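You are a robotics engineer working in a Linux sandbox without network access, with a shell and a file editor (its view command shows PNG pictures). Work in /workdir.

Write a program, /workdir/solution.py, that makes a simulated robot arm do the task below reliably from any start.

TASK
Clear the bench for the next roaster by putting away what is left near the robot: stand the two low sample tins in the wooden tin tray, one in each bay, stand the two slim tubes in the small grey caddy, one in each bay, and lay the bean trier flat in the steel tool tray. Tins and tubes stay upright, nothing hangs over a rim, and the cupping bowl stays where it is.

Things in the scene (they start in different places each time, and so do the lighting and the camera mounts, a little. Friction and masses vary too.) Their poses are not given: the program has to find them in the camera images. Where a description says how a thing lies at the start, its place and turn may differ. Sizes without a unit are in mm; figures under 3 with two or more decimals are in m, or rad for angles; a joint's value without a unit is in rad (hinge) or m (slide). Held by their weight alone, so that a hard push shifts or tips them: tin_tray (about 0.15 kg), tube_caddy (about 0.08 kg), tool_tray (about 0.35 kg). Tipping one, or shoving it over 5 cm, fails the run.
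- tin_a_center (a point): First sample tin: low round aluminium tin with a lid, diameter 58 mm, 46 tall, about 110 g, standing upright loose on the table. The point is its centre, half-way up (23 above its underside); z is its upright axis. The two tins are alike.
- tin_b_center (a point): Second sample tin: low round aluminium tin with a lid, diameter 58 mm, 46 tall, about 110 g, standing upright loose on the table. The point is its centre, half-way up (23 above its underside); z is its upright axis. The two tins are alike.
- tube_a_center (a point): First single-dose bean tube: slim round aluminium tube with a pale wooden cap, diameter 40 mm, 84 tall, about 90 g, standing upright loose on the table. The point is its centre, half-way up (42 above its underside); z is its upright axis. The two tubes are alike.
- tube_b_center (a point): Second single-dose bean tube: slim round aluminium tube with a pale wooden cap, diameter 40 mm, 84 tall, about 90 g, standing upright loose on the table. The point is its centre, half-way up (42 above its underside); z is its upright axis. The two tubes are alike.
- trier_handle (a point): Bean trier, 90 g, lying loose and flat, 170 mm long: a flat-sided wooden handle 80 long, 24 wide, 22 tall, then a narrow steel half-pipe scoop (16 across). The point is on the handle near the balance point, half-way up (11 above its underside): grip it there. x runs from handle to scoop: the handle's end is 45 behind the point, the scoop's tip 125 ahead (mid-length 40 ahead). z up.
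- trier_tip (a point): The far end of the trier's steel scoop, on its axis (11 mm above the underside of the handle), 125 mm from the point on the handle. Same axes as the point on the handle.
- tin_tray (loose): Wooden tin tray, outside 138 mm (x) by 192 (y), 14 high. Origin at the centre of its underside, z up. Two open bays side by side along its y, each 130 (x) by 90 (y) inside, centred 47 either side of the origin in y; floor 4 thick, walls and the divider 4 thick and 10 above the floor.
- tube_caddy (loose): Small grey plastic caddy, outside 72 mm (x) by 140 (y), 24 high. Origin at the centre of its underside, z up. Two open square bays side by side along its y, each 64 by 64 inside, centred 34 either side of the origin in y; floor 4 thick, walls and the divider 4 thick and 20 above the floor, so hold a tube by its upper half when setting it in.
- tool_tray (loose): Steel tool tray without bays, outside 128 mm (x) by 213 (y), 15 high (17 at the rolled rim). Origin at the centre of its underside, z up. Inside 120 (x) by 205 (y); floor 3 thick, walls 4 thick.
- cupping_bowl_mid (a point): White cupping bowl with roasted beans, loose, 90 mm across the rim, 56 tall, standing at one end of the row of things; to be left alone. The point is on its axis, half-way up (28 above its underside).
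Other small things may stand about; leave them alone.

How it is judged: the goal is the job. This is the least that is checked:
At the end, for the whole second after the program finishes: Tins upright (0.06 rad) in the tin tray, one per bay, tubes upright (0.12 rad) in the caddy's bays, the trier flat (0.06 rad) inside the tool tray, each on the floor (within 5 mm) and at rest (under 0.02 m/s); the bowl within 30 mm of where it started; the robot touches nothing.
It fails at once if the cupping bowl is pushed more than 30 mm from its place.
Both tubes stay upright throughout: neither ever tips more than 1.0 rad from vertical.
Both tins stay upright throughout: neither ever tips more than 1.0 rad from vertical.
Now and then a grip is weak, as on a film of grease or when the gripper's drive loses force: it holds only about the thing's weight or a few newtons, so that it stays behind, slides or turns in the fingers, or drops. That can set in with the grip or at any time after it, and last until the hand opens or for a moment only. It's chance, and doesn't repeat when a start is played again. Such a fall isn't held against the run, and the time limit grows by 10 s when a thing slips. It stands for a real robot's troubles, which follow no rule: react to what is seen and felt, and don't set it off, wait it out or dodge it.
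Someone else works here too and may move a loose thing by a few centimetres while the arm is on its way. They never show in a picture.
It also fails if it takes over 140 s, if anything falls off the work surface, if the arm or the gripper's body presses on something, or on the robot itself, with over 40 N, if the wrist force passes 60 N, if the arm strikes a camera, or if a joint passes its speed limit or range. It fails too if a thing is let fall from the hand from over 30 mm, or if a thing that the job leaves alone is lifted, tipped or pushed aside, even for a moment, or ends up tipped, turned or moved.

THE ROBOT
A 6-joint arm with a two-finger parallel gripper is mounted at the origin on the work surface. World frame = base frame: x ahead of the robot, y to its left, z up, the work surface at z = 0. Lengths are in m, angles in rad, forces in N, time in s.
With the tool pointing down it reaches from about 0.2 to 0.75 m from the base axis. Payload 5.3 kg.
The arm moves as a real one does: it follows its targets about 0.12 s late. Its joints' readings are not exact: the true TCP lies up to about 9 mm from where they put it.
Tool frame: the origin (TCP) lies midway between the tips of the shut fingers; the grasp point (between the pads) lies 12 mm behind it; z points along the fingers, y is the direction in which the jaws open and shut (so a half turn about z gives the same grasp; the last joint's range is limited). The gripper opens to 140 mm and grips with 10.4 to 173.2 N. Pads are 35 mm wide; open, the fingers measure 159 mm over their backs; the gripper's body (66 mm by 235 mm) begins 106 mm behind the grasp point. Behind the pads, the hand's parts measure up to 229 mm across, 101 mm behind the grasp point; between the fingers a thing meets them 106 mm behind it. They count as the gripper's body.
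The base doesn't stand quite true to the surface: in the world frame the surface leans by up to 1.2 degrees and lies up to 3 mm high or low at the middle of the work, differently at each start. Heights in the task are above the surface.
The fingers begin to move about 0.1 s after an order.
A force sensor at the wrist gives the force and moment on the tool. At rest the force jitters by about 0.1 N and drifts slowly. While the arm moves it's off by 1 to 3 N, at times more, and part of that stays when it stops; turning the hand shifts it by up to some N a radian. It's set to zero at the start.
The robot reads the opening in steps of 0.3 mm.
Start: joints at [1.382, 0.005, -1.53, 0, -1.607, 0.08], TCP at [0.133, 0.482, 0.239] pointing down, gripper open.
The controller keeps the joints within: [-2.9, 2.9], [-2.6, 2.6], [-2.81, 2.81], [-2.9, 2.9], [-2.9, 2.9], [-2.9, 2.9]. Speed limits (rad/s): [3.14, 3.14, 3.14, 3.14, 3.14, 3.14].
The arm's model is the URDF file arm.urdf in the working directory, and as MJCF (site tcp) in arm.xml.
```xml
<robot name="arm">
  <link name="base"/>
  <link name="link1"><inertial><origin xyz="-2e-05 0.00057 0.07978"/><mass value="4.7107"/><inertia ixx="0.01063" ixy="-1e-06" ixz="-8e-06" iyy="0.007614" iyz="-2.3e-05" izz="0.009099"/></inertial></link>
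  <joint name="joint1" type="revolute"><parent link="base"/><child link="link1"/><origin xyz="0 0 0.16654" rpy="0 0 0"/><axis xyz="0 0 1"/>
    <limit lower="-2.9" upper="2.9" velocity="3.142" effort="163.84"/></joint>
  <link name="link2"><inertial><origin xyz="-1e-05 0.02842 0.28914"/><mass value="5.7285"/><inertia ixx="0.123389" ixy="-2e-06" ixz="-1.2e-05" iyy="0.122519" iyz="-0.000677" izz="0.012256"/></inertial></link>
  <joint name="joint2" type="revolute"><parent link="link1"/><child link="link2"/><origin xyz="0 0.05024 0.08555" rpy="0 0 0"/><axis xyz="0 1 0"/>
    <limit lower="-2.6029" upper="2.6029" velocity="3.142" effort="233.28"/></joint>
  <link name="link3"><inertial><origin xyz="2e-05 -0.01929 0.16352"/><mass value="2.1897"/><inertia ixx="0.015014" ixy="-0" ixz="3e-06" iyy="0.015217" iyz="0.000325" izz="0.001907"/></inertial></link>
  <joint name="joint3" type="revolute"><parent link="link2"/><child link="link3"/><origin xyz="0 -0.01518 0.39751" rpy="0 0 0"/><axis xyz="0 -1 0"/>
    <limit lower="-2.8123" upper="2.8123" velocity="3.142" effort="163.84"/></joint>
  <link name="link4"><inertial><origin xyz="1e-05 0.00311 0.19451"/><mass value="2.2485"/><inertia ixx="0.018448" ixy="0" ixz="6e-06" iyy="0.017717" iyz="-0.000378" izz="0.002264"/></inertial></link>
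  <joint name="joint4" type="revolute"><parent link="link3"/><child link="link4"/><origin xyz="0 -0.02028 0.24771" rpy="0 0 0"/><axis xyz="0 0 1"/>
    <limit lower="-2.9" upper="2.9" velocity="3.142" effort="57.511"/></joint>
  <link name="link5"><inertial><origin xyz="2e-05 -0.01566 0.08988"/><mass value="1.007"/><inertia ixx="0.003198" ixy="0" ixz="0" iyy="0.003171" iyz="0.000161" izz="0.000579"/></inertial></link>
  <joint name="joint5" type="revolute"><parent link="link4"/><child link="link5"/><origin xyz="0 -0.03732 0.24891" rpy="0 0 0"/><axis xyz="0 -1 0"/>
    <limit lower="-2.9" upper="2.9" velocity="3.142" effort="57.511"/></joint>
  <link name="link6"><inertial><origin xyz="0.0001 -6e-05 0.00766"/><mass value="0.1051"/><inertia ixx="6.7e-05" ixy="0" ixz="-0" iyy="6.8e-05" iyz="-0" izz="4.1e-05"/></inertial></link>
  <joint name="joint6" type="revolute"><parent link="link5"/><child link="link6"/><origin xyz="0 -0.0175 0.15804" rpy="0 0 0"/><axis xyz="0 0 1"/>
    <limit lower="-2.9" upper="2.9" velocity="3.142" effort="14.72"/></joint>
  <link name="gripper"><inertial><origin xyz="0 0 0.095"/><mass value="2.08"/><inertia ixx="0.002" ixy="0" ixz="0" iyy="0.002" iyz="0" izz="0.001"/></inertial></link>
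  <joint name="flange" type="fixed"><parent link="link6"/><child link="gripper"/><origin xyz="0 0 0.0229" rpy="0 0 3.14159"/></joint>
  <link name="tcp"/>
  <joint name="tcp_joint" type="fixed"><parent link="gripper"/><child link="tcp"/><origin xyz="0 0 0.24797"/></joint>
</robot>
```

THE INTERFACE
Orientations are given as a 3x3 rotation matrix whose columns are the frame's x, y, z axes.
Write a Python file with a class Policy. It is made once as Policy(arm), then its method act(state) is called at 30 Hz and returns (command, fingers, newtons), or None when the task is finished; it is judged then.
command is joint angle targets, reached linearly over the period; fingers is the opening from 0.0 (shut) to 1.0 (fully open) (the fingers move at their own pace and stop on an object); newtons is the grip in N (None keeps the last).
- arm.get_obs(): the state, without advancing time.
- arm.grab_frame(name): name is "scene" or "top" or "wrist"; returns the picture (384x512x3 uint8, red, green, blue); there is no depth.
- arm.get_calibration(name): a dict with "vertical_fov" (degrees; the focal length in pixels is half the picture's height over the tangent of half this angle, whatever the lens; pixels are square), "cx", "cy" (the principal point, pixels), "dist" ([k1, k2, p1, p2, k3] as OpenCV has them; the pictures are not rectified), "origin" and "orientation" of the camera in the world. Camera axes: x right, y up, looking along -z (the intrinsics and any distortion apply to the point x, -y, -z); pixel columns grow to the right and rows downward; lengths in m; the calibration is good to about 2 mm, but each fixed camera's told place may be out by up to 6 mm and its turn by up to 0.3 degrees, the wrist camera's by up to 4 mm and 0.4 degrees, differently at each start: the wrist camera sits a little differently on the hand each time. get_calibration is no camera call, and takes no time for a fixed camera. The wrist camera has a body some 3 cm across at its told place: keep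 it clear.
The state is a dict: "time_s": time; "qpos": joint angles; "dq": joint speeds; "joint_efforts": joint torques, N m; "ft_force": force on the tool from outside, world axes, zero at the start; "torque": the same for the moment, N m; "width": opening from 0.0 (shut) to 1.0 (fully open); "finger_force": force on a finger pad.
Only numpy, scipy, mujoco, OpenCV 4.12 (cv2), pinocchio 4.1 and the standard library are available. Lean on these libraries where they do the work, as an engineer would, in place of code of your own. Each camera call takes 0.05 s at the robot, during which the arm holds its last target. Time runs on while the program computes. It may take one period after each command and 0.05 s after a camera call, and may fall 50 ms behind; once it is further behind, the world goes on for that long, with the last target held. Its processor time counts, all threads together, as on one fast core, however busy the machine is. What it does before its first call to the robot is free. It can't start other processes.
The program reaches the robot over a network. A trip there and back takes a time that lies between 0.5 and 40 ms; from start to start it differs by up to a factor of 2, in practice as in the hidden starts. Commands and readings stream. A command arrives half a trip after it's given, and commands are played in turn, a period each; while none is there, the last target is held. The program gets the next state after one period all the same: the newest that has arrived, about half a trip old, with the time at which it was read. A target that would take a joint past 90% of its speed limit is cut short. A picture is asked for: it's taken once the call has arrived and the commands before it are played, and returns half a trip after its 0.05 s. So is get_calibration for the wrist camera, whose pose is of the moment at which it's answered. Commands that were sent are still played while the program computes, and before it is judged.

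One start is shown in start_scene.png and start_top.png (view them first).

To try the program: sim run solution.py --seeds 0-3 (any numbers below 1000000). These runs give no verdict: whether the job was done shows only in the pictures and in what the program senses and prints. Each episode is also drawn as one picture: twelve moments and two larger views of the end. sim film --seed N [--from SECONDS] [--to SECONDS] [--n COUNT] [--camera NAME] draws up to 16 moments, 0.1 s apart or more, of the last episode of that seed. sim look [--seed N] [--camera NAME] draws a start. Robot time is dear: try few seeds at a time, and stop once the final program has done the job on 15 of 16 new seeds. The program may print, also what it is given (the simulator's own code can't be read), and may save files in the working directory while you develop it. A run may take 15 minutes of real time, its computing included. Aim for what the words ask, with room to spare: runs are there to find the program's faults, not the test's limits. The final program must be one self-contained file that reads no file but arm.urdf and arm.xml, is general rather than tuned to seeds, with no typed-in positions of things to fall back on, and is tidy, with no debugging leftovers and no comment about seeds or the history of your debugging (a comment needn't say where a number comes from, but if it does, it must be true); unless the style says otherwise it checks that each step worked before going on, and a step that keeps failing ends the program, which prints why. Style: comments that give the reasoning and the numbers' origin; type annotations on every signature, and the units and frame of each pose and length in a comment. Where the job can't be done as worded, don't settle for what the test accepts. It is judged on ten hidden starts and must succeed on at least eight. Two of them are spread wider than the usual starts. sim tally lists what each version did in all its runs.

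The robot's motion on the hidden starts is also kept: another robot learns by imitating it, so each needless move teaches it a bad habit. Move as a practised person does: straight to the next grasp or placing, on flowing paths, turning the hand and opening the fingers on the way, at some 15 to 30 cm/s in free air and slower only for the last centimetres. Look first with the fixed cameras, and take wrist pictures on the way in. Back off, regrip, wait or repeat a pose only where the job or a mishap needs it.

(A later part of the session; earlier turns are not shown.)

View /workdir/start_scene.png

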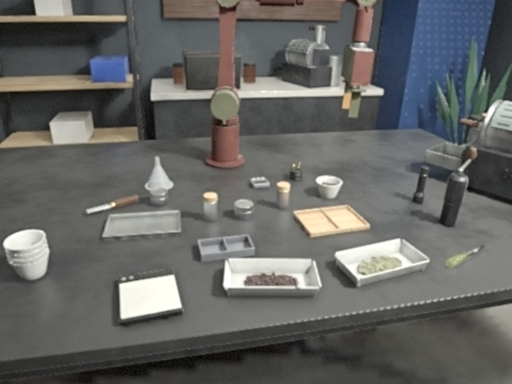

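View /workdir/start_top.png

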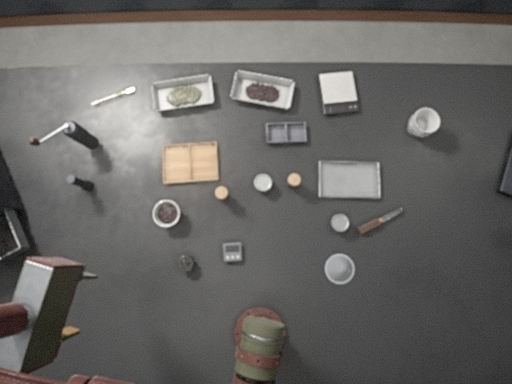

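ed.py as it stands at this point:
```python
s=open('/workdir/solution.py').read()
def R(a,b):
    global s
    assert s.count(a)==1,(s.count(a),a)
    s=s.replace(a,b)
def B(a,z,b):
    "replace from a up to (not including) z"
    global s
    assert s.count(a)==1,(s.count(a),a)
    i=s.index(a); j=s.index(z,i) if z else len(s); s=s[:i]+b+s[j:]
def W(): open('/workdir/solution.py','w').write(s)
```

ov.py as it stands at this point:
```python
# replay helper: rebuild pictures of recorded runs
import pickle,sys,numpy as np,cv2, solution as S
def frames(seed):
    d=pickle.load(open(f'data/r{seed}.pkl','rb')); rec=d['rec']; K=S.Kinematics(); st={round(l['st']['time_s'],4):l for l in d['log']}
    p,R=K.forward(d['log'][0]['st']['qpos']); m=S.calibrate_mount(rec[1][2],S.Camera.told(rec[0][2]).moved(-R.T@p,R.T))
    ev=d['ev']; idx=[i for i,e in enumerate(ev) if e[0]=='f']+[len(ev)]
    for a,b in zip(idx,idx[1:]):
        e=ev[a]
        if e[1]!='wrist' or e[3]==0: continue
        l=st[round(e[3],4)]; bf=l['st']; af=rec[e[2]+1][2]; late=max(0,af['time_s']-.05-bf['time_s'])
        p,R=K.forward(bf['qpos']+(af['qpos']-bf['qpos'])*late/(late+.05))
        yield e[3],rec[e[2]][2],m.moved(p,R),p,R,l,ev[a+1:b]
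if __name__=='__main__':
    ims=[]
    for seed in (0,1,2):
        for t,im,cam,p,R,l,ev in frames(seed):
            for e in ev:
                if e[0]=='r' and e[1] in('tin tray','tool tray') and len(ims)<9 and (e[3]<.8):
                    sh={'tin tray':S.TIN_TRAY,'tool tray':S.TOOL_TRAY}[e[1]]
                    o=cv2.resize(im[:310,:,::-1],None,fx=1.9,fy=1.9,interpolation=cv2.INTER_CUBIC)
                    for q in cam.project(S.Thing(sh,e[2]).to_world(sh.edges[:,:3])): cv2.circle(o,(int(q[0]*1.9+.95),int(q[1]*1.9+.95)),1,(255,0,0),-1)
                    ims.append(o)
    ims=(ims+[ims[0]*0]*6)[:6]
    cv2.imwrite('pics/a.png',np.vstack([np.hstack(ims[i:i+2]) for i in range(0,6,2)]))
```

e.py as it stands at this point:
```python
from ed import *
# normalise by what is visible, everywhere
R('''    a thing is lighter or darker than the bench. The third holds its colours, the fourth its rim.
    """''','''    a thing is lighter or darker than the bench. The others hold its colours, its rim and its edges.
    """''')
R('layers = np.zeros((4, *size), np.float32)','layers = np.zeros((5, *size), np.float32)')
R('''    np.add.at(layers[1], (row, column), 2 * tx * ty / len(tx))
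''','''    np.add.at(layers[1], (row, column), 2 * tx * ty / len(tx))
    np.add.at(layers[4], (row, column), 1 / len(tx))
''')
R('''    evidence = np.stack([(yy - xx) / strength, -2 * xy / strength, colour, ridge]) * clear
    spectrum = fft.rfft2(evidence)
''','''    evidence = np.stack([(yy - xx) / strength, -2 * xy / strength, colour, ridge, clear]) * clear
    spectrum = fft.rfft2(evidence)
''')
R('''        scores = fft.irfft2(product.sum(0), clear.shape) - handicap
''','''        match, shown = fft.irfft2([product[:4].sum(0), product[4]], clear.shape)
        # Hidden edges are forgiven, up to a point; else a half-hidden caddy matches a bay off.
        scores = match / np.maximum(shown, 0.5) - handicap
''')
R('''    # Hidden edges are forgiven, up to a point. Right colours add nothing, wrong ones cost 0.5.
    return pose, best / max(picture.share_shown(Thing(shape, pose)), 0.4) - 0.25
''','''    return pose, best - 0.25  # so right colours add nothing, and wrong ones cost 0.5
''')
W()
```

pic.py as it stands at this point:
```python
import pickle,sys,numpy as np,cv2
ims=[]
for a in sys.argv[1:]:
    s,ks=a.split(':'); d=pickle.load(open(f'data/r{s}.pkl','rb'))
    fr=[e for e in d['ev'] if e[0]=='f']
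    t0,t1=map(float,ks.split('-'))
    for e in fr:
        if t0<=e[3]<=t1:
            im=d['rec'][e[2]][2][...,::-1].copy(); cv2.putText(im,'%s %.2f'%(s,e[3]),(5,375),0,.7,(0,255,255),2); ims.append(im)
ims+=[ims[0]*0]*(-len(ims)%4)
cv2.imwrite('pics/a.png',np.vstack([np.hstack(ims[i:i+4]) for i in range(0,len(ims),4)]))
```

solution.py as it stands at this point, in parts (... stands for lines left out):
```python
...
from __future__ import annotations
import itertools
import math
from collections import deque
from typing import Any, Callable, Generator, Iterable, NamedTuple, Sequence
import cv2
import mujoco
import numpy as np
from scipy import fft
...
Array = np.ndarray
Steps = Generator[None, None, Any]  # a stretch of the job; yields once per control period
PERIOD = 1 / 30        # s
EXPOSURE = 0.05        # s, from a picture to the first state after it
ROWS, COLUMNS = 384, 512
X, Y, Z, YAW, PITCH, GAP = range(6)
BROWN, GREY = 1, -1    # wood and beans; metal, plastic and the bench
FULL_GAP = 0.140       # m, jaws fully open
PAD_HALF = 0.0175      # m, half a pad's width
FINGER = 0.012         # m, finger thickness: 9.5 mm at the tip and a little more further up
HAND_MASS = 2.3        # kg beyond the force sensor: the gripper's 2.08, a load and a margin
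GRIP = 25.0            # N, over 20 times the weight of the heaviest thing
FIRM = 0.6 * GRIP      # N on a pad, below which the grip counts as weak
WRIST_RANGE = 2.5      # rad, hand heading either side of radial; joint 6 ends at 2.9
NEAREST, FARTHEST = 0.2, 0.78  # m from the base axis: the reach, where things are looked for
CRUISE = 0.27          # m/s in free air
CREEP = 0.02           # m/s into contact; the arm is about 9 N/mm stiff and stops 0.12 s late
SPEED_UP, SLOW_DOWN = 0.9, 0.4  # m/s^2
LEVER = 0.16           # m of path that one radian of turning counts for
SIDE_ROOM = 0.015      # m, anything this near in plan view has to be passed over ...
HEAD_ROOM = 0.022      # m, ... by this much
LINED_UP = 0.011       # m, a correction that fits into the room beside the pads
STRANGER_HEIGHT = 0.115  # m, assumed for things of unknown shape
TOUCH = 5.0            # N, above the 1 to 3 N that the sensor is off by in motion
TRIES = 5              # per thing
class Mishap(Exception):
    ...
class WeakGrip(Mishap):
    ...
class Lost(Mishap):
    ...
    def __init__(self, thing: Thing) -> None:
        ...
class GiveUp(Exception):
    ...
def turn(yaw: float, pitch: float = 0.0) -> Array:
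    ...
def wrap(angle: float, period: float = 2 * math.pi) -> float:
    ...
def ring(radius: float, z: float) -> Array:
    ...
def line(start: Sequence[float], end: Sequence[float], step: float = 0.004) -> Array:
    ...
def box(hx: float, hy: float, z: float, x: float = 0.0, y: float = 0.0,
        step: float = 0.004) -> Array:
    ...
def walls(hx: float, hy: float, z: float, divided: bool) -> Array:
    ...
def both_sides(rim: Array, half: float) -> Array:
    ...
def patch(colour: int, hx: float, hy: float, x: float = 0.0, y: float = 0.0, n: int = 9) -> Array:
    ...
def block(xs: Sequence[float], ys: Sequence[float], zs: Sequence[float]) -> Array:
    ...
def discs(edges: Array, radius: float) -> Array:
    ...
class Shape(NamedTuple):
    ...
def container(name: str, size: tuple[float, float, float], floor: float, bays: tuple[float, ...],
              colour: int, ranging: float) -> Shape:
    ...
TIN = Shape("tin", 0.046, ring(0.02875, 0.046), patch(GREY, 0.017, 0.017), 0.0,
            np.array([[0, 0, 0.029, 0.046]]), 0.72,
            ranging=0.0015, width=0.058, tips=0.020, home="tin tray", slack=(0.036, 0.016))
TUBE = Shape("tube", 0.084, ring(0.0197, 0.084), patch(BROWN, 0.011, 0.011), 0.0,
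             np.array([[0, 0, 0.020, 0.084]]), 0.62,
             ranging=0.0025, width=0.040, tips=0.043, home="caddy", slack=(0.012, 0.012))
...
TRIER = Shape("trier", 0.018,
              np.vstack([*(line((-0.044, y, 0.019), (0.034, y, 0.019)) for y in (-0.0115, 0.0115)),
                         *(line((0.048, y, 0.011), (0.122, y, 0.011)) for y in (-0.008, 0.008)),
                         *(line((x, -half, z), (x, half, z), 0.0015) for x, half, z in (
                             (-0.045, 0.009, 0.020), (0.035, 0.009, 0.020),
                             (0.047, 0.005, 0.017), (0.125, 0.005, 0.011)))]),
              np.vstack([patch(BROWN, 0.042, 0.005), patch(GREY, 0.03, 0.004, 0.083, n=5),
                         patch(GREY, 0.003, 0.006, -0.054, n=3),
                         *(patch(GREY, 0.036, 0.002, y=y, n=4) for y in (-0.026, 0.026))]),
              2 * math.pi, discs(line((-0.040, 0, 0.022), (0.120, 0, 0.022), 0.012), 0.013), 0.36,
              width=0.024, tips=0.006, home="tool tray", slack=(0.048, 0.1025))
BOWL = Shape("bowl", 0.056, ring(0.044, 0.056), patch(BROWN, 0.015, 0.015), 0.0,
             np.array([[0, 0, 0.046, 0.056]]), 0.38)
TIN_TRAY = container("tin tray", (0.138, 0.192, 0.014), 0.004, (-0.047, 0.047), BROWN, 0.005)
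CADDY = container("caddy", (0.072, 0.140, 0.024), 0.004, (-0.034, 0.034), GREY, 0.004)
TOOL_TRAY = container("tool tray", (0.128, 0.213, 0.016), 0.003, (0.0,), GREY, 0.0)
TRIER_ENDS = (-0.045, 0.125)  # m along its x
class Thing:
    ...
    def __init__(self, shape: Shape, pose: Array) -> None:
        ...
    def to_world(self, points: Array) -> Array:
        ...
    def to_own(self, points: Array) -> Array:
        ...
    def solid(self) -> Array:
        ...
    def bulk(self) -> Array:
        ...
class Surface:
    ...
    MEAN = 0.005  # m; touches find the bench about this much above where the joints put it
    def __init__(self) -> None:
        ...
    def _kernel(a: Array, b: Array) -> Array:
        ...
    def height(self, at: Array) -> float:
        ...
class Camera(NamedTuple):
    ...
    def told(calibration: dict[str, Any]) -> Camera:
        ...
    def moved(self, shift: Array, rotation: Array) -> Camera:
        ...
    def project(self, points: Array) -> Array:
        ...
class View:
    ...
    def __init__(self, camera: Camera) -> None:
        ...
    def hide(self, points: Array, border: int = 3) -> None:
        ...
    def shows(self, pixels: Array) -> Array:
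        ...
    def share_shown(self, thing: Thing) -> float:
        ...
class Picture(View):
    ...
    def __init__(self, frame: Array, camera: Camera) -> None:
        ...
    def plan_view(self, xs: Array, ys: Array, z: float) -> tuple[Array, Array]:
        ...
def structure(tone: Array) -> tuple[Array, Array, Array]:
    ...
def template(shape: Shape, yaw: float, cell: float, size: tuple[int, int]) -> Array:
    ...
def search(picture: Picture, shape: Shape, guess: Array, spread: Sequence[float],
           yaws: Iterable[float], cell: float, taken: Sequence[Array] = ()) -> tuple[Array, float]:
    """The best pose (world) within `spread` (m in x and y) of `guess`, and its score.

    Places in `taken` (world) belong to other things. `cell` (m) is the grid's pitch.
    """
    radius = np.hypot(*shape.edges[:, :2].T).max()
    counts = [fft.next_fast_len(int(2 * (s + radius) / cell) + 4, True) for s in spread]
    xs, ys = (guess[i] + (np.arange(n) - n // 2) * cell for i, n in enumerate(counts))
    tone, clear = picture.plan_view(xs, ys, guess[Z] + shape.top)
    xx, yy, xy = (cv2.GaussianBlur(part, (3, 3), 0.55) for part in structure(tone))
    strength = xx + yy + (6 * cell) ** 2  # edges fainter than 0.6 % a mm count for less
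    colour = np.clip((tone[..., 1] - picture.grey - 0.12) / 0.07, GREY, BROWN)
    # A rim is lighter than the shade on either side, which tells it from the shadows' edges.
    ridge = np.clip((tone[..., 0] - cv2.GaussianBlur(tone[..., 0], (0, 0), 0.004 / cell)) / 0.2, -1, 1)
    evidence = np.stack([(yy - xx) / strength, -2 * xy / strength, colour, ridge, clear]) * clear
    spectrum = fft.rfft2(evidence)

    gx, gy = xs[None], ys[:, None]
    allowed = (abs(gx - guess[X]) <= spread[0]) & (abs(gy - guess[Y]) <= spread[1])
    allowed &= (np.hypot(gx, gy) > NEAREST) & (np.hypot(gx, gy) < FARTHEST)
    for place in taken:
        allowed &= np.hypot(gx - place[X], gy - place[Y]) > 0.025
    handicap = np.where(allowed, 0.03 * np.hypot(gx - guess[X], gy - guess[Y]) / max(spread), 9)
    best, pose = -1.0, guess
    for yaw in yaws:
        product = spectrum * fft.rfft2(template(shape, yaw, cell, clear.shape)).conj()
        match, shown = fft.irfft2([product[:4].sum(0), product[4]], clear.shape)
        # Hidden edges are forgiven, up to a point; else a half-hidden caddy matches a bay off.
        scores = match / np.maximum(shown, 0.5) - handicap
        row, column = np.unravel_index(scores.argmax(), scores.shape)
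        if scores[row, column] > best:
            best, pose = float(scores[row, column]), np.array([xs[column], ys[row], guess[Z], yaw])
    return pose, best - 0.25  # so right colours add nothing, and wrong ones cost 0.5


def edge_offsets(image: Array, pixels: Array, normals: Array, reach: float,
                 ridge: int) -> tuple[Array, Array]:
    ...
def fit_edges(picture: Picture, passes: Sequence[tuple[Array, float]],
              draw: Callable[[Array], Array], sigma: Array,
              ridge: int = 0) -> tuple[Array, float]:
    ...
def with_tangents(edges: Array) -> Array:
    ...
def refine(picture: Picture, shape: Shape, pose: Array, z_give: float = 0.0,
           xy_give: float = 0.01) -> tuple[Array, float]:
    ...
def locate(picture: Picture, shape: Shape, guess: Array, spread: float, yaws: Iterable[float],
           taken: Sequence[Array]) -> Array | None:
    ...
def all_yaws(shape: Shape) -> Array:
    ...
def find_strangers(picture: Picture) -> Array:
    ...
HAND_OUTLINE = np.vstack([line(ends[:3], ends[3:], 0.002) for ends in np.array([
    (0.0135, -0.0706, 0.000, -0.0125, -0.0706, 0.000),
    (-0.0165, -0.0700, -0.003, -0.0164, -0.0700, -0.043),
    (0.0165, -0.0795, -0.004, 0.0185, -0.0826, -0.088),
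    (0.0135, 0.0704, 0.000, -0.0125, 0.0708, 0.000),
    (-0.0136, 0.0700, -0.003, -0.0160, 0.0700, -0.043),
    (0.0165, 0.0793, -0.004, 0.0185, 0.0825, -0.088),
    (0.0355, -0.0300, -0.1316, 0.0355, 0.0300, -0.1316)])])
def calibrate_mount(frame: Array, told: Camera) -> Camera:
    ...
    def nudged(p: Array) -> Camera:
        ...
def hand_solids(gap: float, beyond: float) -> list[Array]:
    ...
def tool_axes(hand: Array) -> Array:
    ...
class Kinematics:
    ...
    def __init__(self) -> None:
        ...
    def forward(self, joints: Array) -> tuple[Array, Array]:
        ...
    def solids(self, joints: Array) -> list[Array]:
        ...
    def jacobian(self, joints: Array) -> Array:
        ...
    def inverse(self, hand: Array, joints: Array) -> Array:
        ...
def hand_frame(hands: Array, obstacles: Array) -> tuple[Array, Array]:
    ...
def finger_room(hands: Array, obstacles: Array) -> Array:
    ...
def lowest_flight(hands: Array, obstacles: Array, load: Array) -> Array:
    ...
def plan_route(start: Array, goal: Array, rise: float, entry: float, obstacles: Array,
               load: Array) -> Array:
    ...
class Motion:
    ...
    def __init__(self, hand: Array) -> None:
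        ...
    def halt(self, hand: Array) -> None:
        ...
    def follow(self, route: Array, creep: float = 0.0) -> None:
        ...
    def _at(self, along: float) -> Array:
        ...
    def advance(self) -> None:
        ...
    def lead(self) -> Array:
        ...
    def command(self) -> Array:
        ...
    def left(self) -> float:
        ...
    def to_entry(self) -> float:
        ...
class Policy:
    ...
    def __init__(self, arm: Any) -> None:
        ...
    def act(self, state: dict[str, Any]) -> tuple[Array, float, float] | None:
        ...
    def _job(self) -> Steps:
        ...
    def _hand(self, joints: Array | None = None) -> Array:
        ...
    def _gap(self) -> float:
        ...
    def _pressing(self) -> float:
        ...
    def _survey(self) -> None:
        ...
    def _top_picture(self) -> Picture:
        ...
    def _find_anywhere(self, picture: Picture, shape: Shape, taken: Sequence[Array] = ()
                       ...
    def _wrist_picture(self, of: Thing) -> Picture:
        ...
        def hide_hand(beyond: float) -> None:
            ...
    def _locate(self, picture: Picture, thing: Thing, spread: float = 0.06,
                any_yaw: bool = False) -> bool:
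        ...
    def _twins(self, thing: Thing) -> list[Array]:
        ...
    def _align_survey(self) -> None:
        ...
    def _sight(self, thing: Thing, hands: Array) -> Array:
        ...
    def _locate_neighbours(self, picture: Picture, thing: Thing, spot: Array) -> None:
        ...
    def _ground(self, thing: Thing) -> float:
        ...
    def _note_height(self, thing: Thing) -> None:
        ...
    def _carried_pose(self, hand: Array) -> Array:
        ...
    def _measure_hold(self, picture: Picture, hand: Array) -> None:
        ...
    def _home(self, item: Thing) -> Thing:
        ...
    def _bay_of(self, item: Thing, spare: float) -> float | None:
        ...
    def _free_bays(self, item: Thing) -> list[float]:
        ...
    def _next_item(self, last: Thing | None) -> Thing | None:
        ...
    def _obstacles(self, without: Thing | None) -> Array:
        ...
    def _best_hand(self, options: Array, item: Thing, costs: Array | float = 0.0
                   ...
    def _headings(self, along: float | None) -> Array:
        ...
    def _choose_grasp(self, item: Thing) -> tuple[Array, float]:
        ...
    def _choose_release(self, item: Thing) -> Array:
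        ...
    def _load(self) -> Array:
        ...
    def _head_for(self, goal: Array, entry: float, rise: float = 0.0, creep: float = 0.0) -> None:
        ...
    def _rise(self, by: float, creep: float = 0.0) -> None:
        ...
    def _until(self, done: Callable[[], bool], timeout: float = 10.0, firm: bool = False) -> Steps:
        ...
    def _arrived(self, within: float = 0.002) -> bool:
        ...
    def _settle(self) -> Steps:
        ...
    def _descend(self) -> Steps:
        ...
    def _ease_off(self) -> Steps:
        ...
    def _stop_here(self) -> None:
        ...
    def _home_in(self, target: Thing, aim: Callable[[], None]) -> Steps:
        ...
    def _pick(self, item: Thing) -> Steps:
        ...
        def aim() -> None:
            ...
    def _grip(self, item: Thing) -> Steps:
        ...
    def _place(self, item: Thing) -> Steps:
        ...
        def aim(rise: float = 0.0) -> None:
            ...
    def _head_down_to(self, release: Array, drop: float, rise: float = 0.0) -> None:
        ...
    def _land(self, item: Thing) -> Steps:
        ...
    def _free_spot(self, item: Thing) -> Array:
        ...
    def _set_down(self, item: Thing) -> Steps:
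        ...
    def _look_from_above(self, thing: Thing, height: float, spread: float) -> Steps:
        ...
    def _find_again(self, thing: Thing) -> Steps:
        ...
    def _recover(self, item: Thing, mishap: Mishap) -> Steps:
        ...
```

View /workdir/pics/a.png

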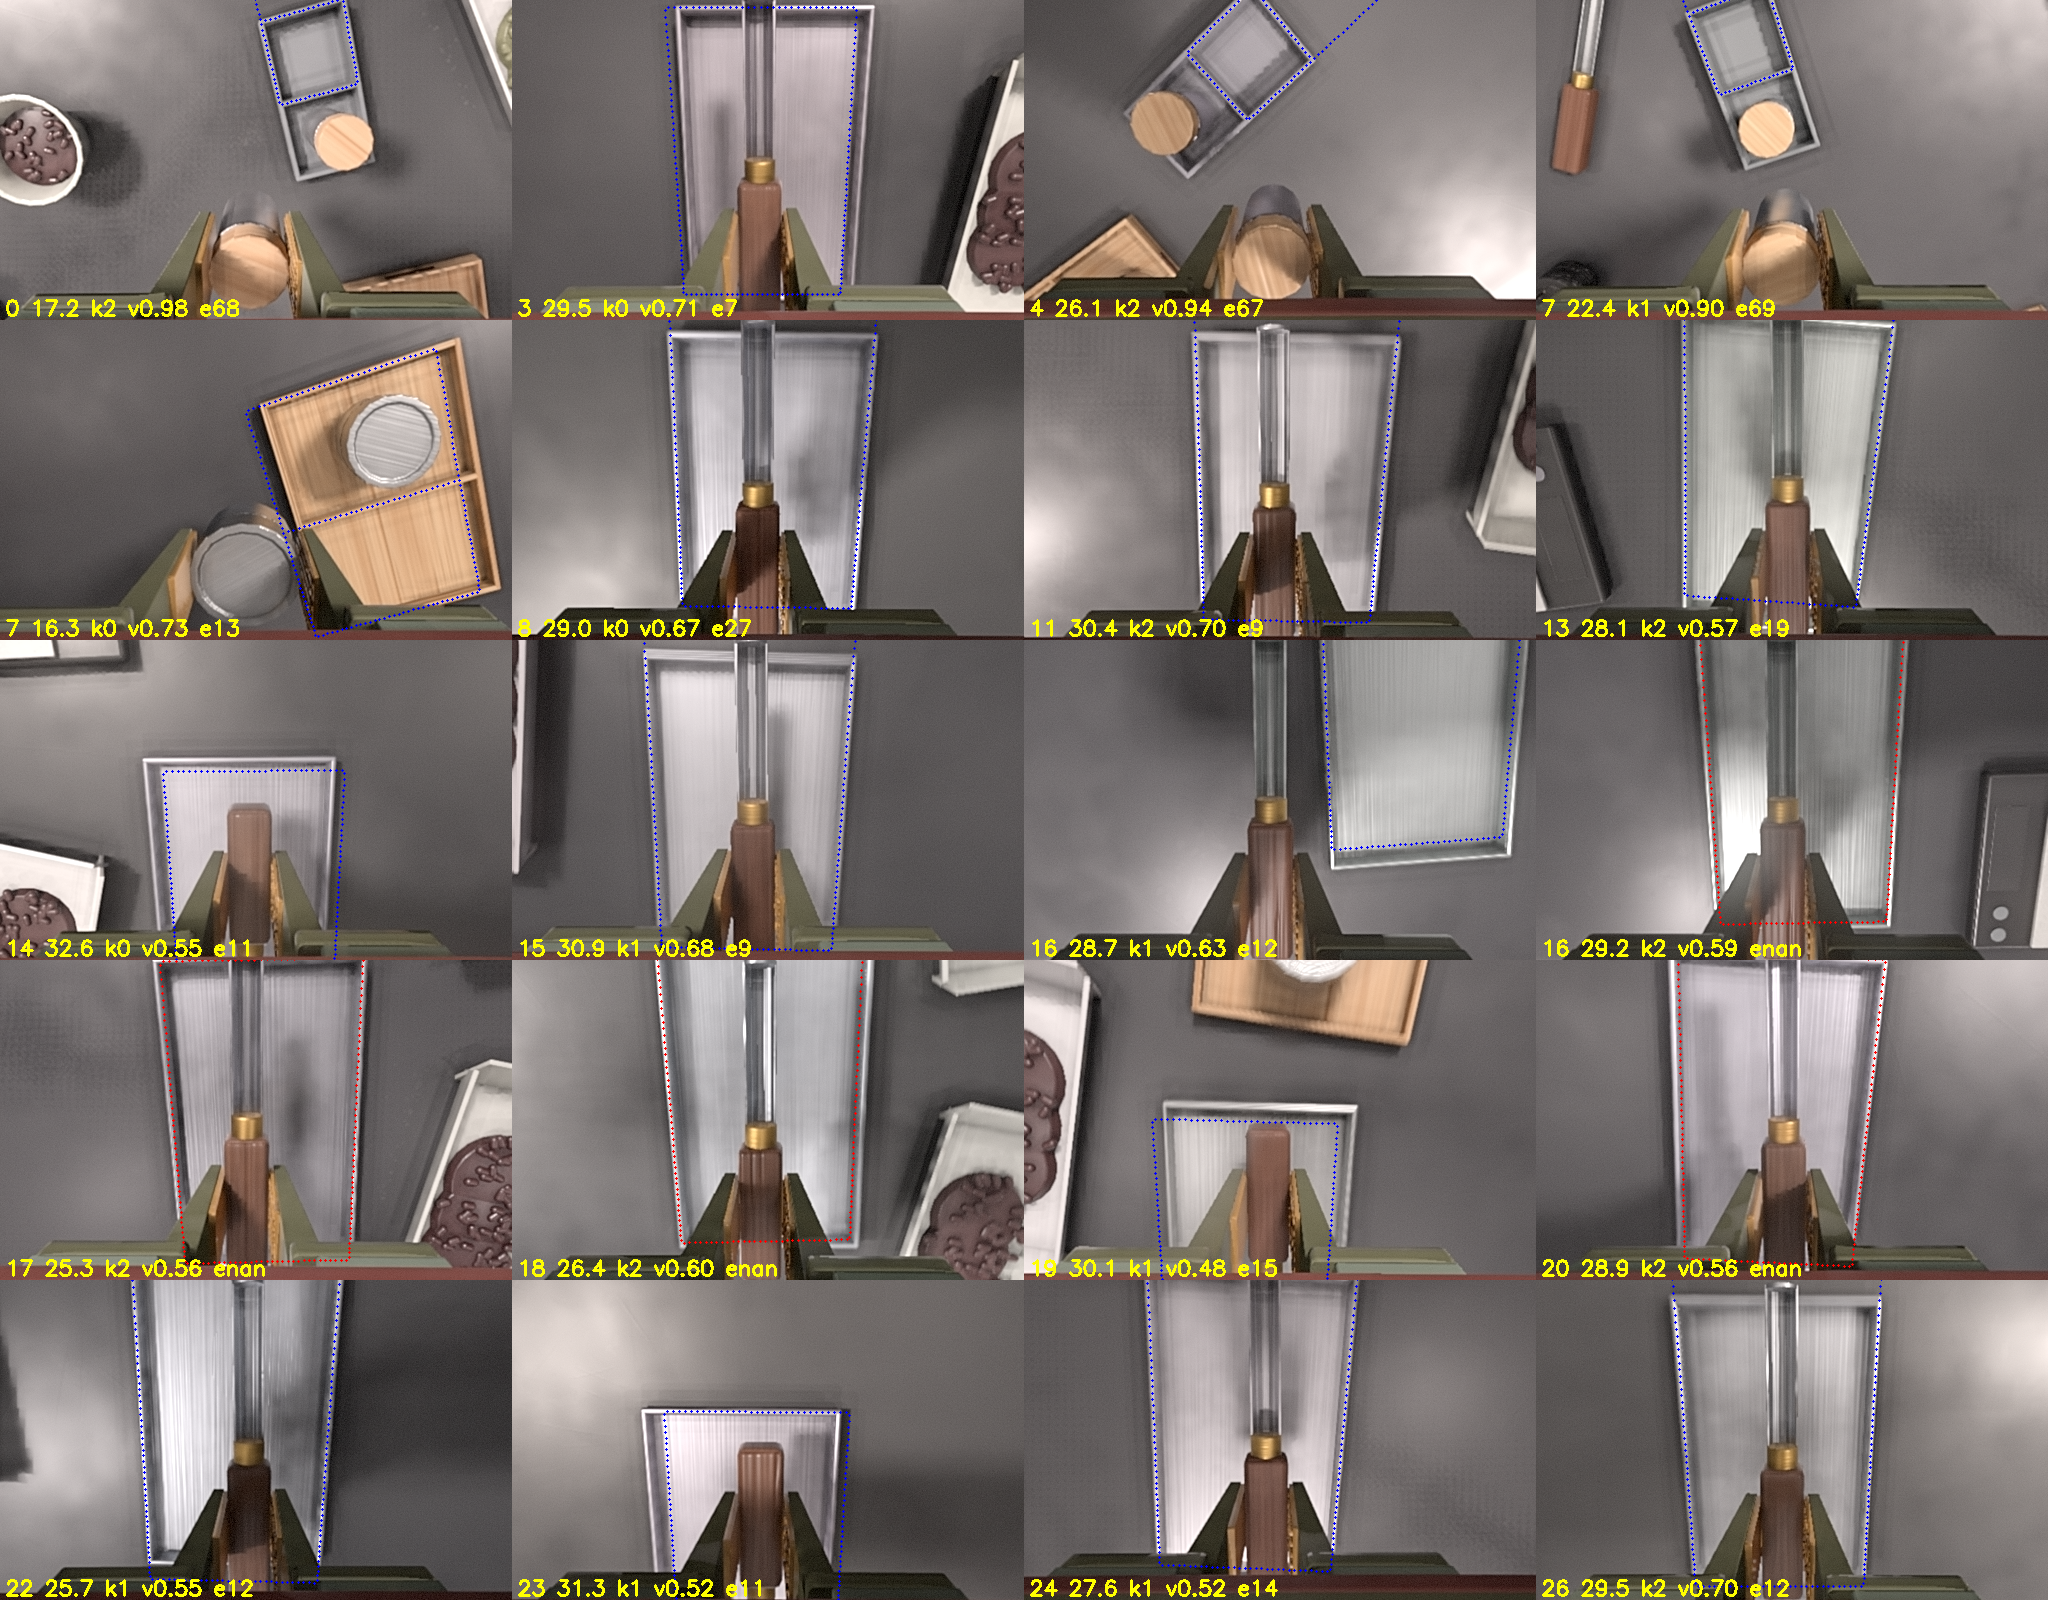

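```bash
cd /workdir && cat > e.py <<'E'
from ed import *
R('''        # Hidden edges are forgiven, up to a point; else a half-hidden caddy matches a bay off.
        scores = match / np.maximum(shown, 0.5) - handicap
''','''        # Hidden edges count half. At nought or in full, a partly hidden caddy matches a bay off.
        scores = match + 0.5 * (1 - shown) - handicap
''')
R('''    best, pose = -1.0, guess
''','''    best, score, pose = -1.0, 0.0, guess
''')
R('''        row, column = np.unravel_index(scores.argmax(), scores.shape)
        if scores[row, column] > best:
            best, pose = float(scores[row, column]), np.array([xs[column], ys[row], guess[Z], yaw])
    return pose, best - 0.25  # so right colours add nothing, and wrong ones cost 0.5
''','''        peak = np.unravel_index(scores.argmax(), scores.shape)
        if scores[peak] > best:
            best, score = scores[peak], match[peak] / max(shown[peak], 0.4)
            pose = np.array([xs[peak[1]], ys[peak[0]], guess[Z], yaw])
    return pose, score - 0.25  # so right colours add nothing, and wrong ones cost 0.5
''')
W()
E
python e.py
cat > t10.py <<'E'
import numpy as np,cv2,pickle,solution as S
from ov import frames
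ims=[]
for seed in (3,8,14,16,17,22,27,28,29,33,34,36):
    fr=[f for f in frames(seed) if f[5]['held']=='trier' and any(e[1]=='tool tray' for e in f[6])]
    t,im,cam,p,R,l,ev=fr[-1]
    pose=max([e for e in ev if e[0]=='r' and e[1]=='tool tray'],key=lambda e:e[3])[2]
    pose=pose.copy()
    xs=np.arange(-.085,.085,.0004); ys=np.arange(-.125,.125,.0004)
    g=np.stack(np.broadcast_arrays(xs[None],ys[:,None],.016),-1)
    px=cam.project(S.Thing(S.TOOL_TRAY,pose).to_world(g)).astype(np.float32)
    o=cv2.remap(im[...,::-1].copy(),px,None,cv2.INTER_CUBIC)
    for q in S.TOOL_TRAY.rim[::4]: cv2.circle(o,(int((q[0]+.085)/.0004),int((q[1]+.125)/.0004)),1,(0,0,255),-1)
    cv2.putText(o,'%d z%.0f'%(seed,pose[2]*1e3),(5,20),0,.7,(0,255,255),2); ims.append(o)
cv2.imwrite('pics/a.png',np.vstack([np.hstack(ims[i:i+4]) for i in range(0,12,4)]))
E
OMP_NUM_THREADS=1 python t10.py
```

View /workdir/pics/a.png

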